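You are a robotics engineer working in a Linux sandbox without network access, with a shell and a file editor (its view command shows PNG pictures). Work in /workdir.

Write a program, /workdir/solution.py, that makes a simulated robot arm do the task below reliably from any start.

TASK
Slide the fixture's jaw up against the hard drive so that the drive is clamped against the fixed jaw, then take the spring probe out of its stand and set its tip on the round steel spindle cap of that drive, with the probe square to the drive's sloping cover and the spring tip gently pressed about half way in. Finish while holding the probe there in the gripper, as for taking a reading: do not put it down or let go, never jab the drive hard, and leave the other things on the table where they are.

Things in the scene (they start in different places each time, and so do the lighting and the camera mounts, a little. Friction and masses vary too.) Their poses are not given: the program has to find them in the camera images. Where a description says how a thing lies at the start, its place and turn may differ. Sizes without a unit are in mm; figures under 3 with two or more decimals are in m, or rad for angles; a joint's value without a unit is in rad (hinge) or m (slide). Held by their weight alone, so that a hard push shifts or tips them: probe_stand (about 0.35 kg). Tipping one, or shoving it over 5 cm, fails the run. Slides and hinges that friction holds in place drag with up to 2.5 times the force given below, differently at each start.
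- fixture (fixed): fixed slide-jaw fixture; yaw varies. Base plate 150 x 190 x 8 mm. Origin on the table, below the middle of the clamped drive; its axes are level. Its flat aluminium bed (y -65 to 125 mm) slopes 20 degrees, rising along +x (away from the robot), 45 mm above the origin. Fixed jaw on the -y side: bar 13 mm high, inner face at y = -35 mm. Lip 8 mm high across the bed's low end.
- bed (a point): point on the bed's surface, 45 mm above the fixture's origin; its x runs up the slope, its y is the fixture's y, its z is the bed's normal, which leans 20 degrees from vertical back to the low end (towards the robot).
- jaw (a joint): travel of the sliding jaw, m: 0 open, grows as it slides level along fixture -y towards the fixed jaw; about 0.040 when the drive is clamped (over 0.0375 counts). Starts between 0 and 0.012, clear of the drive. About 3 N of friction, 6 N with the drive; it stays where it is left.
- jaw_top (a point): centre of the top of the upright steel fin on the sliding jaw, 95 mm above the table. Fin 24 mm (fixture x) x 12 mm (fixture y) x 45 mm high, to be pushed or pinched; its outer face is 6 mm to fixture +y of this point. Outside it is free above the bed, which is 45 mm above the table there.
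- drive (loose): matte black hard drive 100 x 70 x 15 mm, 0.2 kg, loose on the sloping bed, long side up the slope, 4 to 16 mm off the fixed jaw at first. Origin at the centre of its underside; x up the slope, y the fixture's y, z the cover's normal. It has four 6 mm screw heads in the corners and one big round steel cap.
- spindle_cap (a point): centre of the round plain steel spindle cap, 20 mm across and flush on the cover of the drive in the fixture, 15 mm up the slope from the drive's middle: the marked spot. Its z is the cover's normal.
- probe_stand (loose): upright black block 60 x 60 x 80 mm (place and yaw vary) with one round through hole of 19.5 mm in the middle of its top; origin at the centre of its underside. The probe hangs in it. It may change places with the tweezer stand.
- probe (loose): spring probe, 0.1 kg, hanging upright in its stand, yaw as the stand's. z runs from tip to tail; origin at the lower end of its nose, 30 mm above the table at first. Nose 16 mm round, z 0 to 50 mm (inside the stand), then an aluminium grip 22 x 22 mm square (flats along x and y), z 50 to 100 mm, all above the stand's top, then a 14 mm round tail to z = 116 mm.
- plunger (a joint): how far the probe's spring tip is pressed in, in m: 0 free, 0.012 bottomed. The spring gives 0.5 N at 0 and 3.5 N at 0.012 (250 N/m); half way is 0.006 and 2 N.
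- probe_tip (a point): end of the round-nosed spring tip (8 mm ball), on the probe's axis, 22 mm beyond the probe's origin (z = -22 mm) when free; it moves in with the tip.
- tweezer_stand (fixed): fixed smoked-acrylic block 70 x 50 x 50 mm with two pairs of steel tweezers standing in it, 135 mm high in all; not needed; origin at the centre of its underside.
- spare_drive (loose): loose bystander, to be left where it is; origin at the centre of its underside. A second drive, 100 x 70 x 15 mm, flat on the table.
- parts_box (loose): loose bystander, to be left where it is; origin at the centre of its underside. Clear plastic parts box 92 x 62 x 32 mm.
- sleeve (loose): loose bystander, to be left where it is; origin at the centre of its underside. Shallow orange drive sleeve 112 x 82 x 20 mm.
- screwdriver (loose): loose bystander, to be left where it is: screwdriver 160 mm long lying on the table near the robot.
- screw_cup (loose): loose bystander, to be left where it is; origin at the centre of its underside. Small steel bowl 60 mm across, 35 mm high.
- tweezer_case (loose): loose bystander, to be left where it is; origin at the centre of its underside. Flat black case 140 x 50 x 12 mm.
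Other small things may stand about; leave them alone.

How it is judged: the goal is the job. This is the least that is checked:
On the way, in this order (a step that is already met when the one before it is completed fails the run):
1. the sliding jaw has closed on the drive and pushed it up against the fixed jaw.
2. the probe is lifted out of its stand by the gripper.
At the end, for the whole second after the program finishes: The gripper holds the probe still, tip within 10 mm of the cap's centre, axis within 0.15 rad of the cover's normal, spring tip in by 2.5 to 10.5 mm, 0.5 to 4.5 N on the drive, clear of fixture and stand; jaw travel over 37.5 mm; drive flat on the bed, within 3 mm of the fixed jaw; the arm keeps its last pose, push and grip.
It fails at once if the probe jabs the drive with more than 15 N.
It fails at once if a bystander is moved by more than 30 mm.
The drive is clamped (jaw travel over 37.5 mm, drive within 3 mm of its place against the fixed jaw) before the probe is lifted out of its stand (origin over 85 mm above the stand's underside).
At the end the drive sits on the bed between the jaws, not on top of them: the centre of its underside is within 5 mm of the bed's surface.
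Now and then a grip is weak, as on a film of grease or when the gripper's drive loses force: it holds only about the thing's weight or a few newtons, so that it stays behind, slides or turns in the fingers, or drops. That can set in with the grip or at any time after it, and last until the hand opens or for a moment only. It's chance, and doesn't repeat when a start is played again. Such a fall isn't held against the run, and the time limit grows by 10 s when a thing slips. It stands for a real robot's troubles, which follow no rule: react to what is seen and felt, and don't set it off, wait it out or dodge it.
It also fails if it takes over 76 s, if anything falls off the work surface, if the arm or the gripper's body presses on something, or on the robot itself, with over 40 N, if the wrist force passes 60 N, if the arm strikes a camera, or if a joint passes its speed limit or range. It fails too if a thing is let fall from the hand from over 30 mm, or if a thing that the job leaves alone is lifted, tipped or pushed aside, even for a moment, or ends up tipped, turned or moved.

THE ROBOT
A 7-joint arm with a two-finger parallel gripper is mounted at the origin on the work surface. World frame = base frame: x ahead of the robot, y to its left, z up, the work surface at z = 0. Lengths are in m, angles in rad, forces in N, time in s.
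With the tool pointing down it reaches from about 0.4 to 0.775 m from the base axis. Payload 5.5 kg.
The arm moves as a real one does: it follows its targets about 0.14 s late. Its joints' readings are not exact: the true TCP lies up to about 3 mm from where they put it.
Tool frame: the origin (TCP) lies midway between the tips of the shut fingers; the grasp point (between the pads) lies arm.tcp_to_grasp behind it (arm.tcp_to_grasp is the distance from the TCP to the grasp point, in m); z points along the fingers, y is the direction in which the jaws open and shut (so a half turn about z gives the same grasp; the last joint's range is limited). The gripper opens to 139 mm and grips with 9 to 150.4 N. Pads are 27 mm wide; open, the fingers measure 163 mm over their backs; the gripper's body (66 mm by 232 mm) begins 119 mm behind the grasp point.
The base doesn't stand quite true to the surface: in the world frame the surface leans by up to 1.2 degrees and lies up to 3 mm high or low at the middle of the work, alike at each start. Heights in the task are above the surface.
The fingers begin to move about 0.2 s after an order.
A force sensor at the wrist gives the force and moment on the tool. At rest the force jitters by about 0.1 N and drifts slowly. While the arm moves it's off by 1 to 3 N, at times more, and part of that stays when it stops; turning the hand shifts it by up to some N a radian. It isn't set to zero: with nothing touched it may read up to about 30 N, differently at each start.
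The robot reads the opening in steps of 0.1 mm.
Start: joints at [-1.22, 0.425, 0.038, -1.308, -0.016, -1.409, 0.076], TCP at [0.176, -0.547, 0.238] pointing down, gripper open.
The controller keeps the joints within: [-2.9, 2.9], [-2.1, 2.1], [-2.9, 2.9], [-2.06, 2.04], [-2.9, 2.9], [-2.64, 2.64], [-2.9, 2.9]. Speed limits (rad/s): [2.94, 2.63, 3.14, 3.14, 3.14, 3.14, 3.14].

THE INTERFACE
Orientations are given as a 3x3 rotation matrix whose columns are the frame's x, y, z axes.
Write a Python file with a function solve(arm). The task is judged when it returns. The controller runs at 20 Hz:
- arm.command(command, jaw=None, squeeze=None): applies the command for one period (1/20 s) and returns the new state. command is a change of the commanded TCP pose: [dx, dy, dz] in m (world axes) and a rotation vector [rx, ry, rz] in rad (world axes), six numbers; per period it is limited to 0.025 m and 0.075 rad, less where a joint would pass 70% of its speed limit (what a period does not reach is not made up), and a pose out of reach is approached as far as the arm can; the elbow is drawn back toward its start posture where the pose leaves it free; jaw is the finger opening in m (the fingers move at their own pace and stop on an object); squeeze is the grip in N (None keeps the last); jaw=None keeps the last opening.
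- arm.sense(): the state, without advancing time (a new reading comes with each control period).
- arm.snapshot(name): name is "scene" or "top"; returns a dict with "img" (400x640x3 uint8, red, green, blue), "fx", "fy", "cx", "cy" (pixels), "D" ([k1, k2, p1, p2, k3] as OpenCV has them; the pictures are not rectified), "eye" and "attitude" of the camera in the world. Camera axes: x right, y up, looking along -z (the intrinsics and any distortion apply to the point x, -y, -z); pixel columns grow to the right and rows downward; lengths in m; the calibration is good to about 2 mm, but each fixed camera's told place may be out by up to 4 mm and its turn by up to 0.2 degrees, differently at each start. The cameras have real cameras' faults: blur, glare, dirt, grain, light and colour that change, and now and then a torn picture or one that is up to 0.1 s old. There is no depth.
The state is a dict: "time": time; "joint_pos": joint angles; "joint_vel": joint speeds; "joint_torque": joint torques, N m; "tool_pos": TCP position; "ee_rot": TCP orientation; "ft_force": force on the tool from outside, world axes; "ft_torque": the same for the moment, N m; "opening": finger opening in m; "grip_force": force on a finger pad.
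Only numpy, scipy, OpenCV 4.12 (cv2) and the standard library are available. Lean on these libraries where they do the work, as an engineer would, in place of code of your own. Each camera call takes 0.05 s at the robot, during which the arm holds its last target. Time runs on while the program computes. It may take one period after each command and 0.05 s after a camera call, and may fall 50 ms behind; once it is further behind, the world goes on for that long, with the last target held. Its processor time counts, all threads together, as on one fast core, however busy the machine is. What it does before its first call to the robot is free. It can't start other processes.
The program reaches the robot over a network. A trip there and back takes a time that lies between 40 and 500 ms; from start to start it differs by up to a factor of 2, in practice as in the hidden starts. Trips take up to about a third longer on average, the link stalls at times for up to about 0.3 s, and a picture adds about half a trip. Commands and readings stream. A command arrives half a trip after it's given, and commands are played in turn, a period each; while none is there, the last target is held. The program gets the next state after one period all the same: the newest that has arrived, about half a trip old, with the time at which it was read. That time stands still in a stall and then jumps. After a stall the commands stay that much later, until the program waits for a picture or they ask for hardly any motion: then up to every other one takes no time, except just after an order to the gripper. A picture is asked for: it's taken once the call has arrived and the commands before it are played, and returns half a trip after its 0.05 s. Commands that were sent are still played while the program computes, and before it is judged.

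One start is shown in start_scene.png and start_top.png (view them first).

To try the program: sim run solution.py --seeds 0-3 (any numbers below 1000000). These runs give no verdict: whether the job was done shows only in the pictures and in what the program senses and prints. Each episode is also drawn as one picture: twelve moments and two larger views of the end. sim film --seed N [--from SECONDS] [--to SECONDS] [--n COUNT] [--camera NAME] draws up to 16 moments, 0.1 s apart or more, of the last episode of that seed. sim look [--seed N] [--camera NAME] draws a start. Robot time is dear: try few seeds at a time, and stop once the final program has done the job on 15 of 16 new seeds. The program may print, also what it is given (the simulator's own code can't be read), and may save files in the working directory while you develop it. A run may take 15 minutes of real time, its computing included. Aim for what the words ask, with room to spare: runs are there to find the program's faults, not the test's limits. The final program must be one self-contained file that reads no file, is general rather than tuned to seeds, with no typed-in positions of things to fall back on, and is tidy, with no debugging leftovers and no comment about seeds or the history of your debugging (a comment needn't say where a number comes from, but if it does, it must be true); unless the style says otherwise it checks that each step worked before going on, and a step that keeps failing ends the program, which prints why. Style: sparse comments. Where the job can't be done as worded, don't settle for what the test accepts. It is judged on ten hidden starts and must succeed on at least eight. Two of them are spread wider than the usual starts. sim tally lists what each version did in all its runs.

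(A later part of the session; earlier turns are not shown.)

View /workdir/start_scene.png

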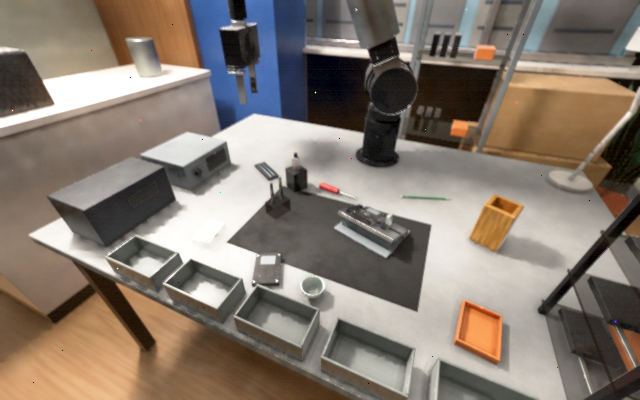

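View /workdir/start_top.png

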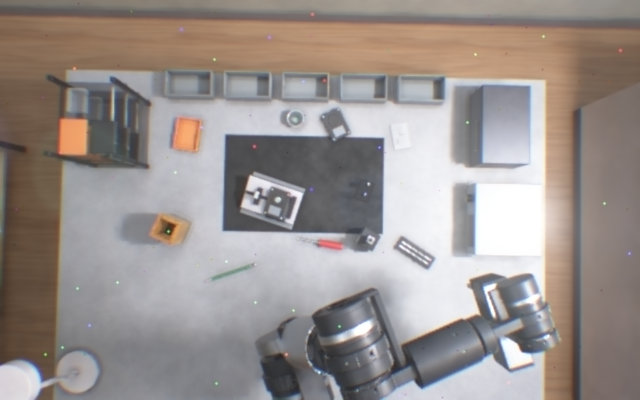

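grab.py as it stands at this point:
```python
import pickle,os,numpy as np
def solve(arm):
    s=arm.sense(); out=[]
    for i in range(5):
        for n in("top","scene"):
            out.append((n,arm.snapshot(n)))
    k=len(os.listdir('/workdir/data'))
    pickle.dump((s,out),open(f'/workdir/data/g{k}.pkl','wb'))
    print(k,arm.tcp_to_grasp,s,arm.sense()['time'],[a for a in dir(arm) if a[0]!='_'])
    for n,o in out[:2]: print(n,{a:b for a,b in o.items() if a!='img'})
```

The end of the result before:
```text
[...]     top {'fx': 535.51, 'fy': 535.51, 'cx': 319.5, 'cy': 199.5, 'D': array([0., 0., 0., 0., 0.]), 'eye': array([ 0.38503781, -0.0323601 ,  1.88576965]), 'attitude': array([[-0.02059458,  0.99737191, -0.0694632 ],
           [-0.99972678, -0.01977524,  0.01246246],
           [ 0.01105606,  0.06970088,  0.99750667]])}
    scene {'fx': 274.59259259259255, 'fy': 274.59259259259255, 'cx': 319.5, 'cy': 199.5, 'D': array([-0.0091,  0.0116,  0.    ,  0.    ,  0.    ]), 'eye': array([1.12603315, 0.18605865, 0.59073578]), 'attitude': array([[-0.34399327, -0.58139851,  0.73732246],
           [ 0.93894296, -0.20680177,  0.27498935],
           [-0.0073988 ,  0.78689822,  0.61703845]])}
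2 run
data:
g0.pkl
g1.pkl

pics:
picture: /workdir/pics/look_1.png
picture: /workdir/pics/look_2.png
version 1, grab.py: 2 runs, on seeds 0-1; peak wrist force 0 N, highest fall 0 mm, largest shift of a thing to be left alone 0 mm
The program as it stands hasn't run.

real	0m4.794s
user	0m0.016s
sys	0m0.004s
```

```bash
cd /workdir; cat > v.py <<'E'
import pickle,numpy as np,cv2,sys
def load(k):
    s,out=pickle.load(open(f'/workdir/data/g{k}.pkl','rb'))
    r={}
    for n in('top','scene'):
        L=[o for m,o in out if m==n]; d=dict(L[0]); d['imgs']=[o['img'] for o in L]; d['img']=np.median(d['imgs'],0).astype(np.float32); r[n]=d
    return r
if __name__=='__main__':
  for k in sys.argv[1:]:
    r=load(k)
    a=cv2.resize(r['top']['img'][120:270,210:450],None,fx=6,fy=6,interpolation=cv2.INTER_CUBIC)
    b=cv2.resize(r['scene']['img'][135:285,210:450],None,fx=6,fy=6,interpolation=cv2.INTER_CUBIC)
    cv2.imwrite(f'pics/z{k}.png',np.vstack([a,b])[...,::-1].clip(0,255).astype(np.uint8))
E
python3 v.py 0 1; python3 -c "
import cv2;print(cv2.imread('pics/look_1.png').shape,cv2.imread('pics/look_2.png').shape)"
```

View /workdir/pics/z0.png

View /workdir/pics/z1.png

View /workdir/pics/look_2.png

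```text
(400, 640, 3) (400, 640, 3)
```

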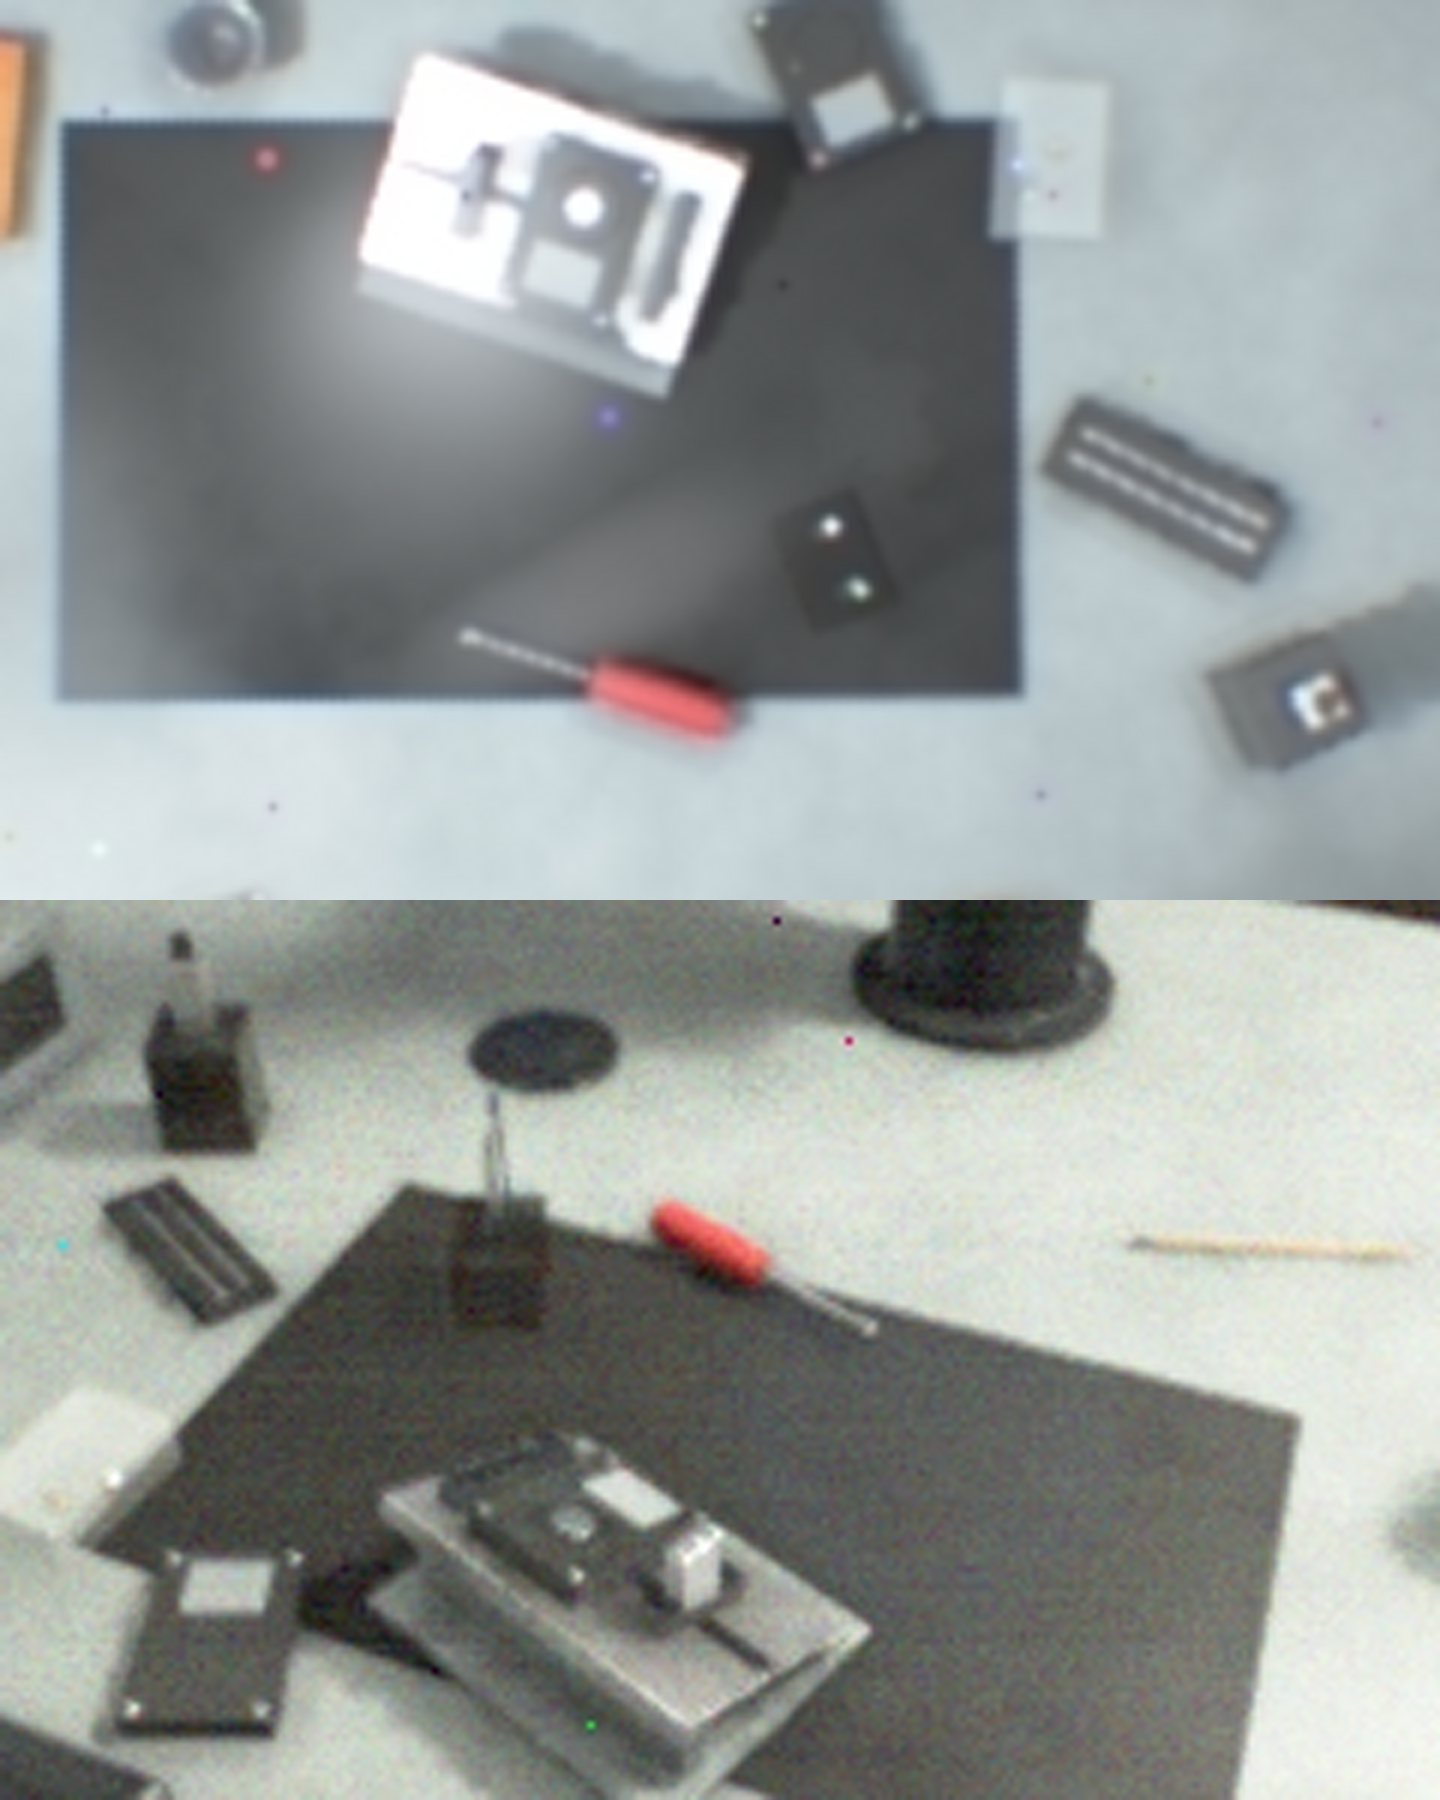

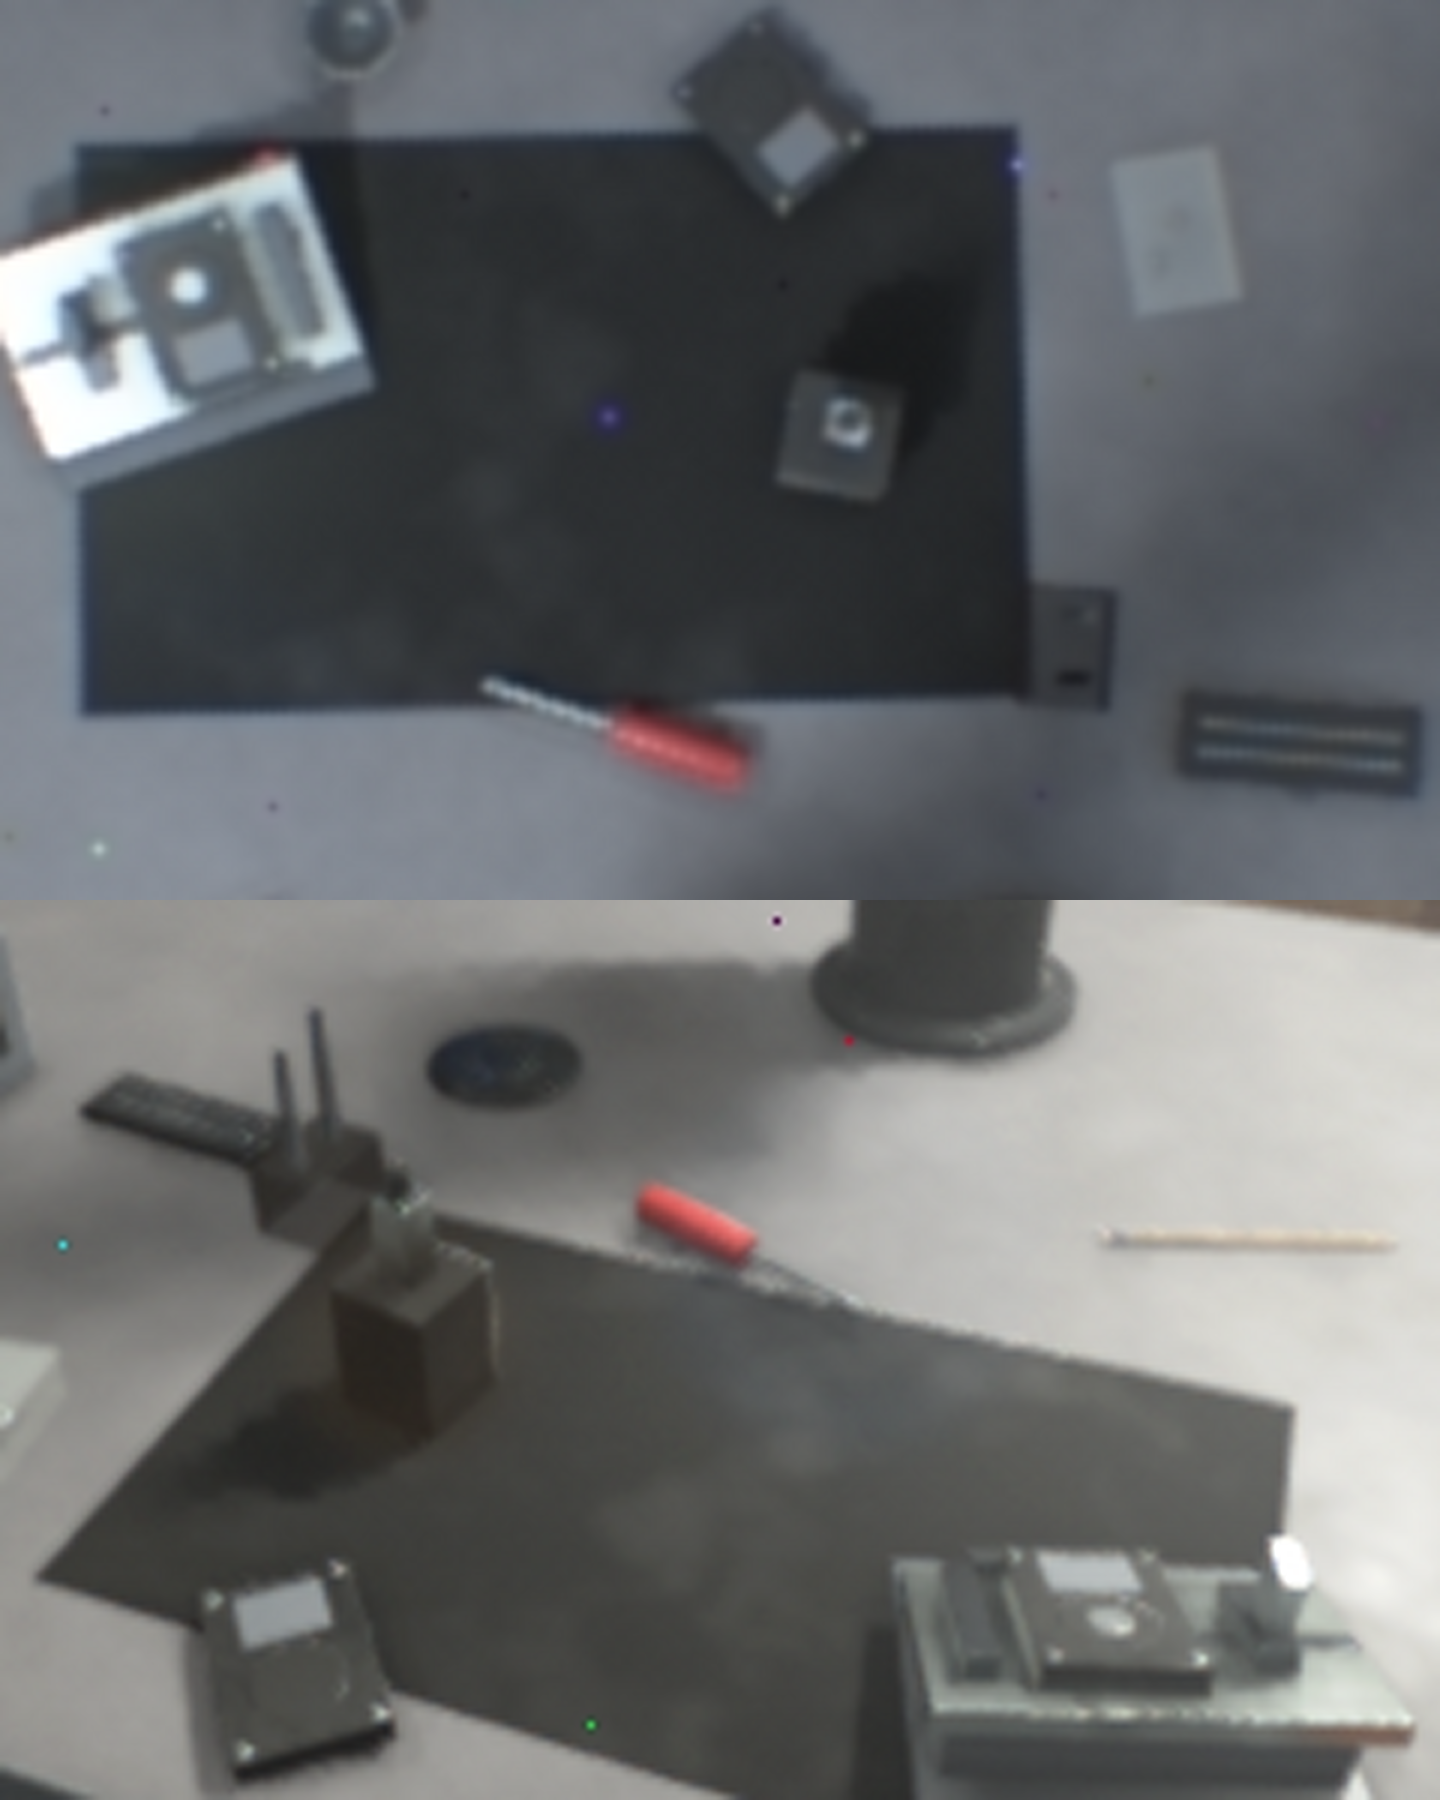

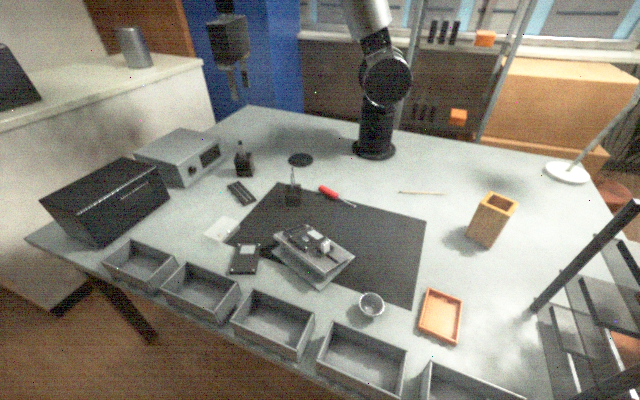

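```bash
cd /workdir; cat > grab.py <<'E'
import pickle,os,numpy as np
def solve(arm):
    s=arm.sense(); out=[]
    for i in range(3):
        for n in("top","scene"):
            out.append((n,arm.snapshot(n)))
    k=len(os.listdir('/workdir/data'))
    pickle.dump((s,out),open(f'/workdir/data/g{k}.pkl','wb'))
    print(k,arm.sense()['time'])
E
for s in $(seq 2 23); do sim run grab.py --seeds $s | tr '\n' ' ' | sed 's/peaks.*printed//'; echo; done
python3 - <<'E'
from v import *
for n,sl,nm in(('top',np.s_[100:280,190:470],'t'),('scene',np.s_[125:305,190:470],'s')):
  for p in range(2):
    T=[cv2.resize(load(k)[n]['img'][sl],None,fx=2.2,fy=2.2,interpolation=cv2.INTER_CUBIC) for k in range(12*p,12*p+12)]
    cv2.imwrite(f'pics/m{nm}{p}.png',np.vstack([np.hstack(T[i*3:i*3+3]) for i in range(4)])[...,::-1].clip(0,255).astype(np.uint8))
E
```

View /workdir/pics/mt0.png

View /workdir/pics/ms0.png

View /workdir/pics/mt1.png

View /workdir/pics/ms1.png

```text
seed 2: ran (3.15 s)   :     2 1.7667 1 run 
seed 3: ran (3.01 s)   :     3 1.6333 1 run 
seed 4: ran (2.96 s)   :     4 1.575 1 run 
seed 5: ran (3.41 s)   :     5 1.9833 1 run 
seed 6: ran (3.03 s)   :     6 1.65 1 run 
seed 7: ran (3.53 s)   :     7 2.125 1 run 
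seed 8: ran (3.98 s)   :     8 2.5417 1 run 
seed 9: ran (3.83 s)   :     9 2.3917 1 run 
seed 10: ran (3.08 s)   :     10 1.7083 1 run 
seed 11: ran (2.88 s)   :     11 1.5 1 run 
seed 12: ran (3.74 s)   :     12 2.325 1 run 
seed 13: ran (2.99 s)   :     13 1.6167 1 run 
seed 14: ran (3.37 s)   :     14 1.9667 1 run 
seed 15: ran (2.97 s)   :     15 1.5917 1 run 
seed 16: ran (3.75 s)   :     16 2.325 1 run 
seed 17: ran (3.23 s)   :     17 1.85 1 run 
seed 18: ran (3.48 s)   :     18 2.075 1 run 
seed 19: ran (2.9 s)   :     19 1.5333 1 run 
seed 20: ran (3.53 s)   :     20 2.1083 1 run 
seed 21: ran (3.2 s)   :     21 1.8167 1 run 
seed 22: ran (3.29 s)   :     22 1.9083 1 run 
seed 23: ran (2.83 s)   :     23 1.4667 1 run
```

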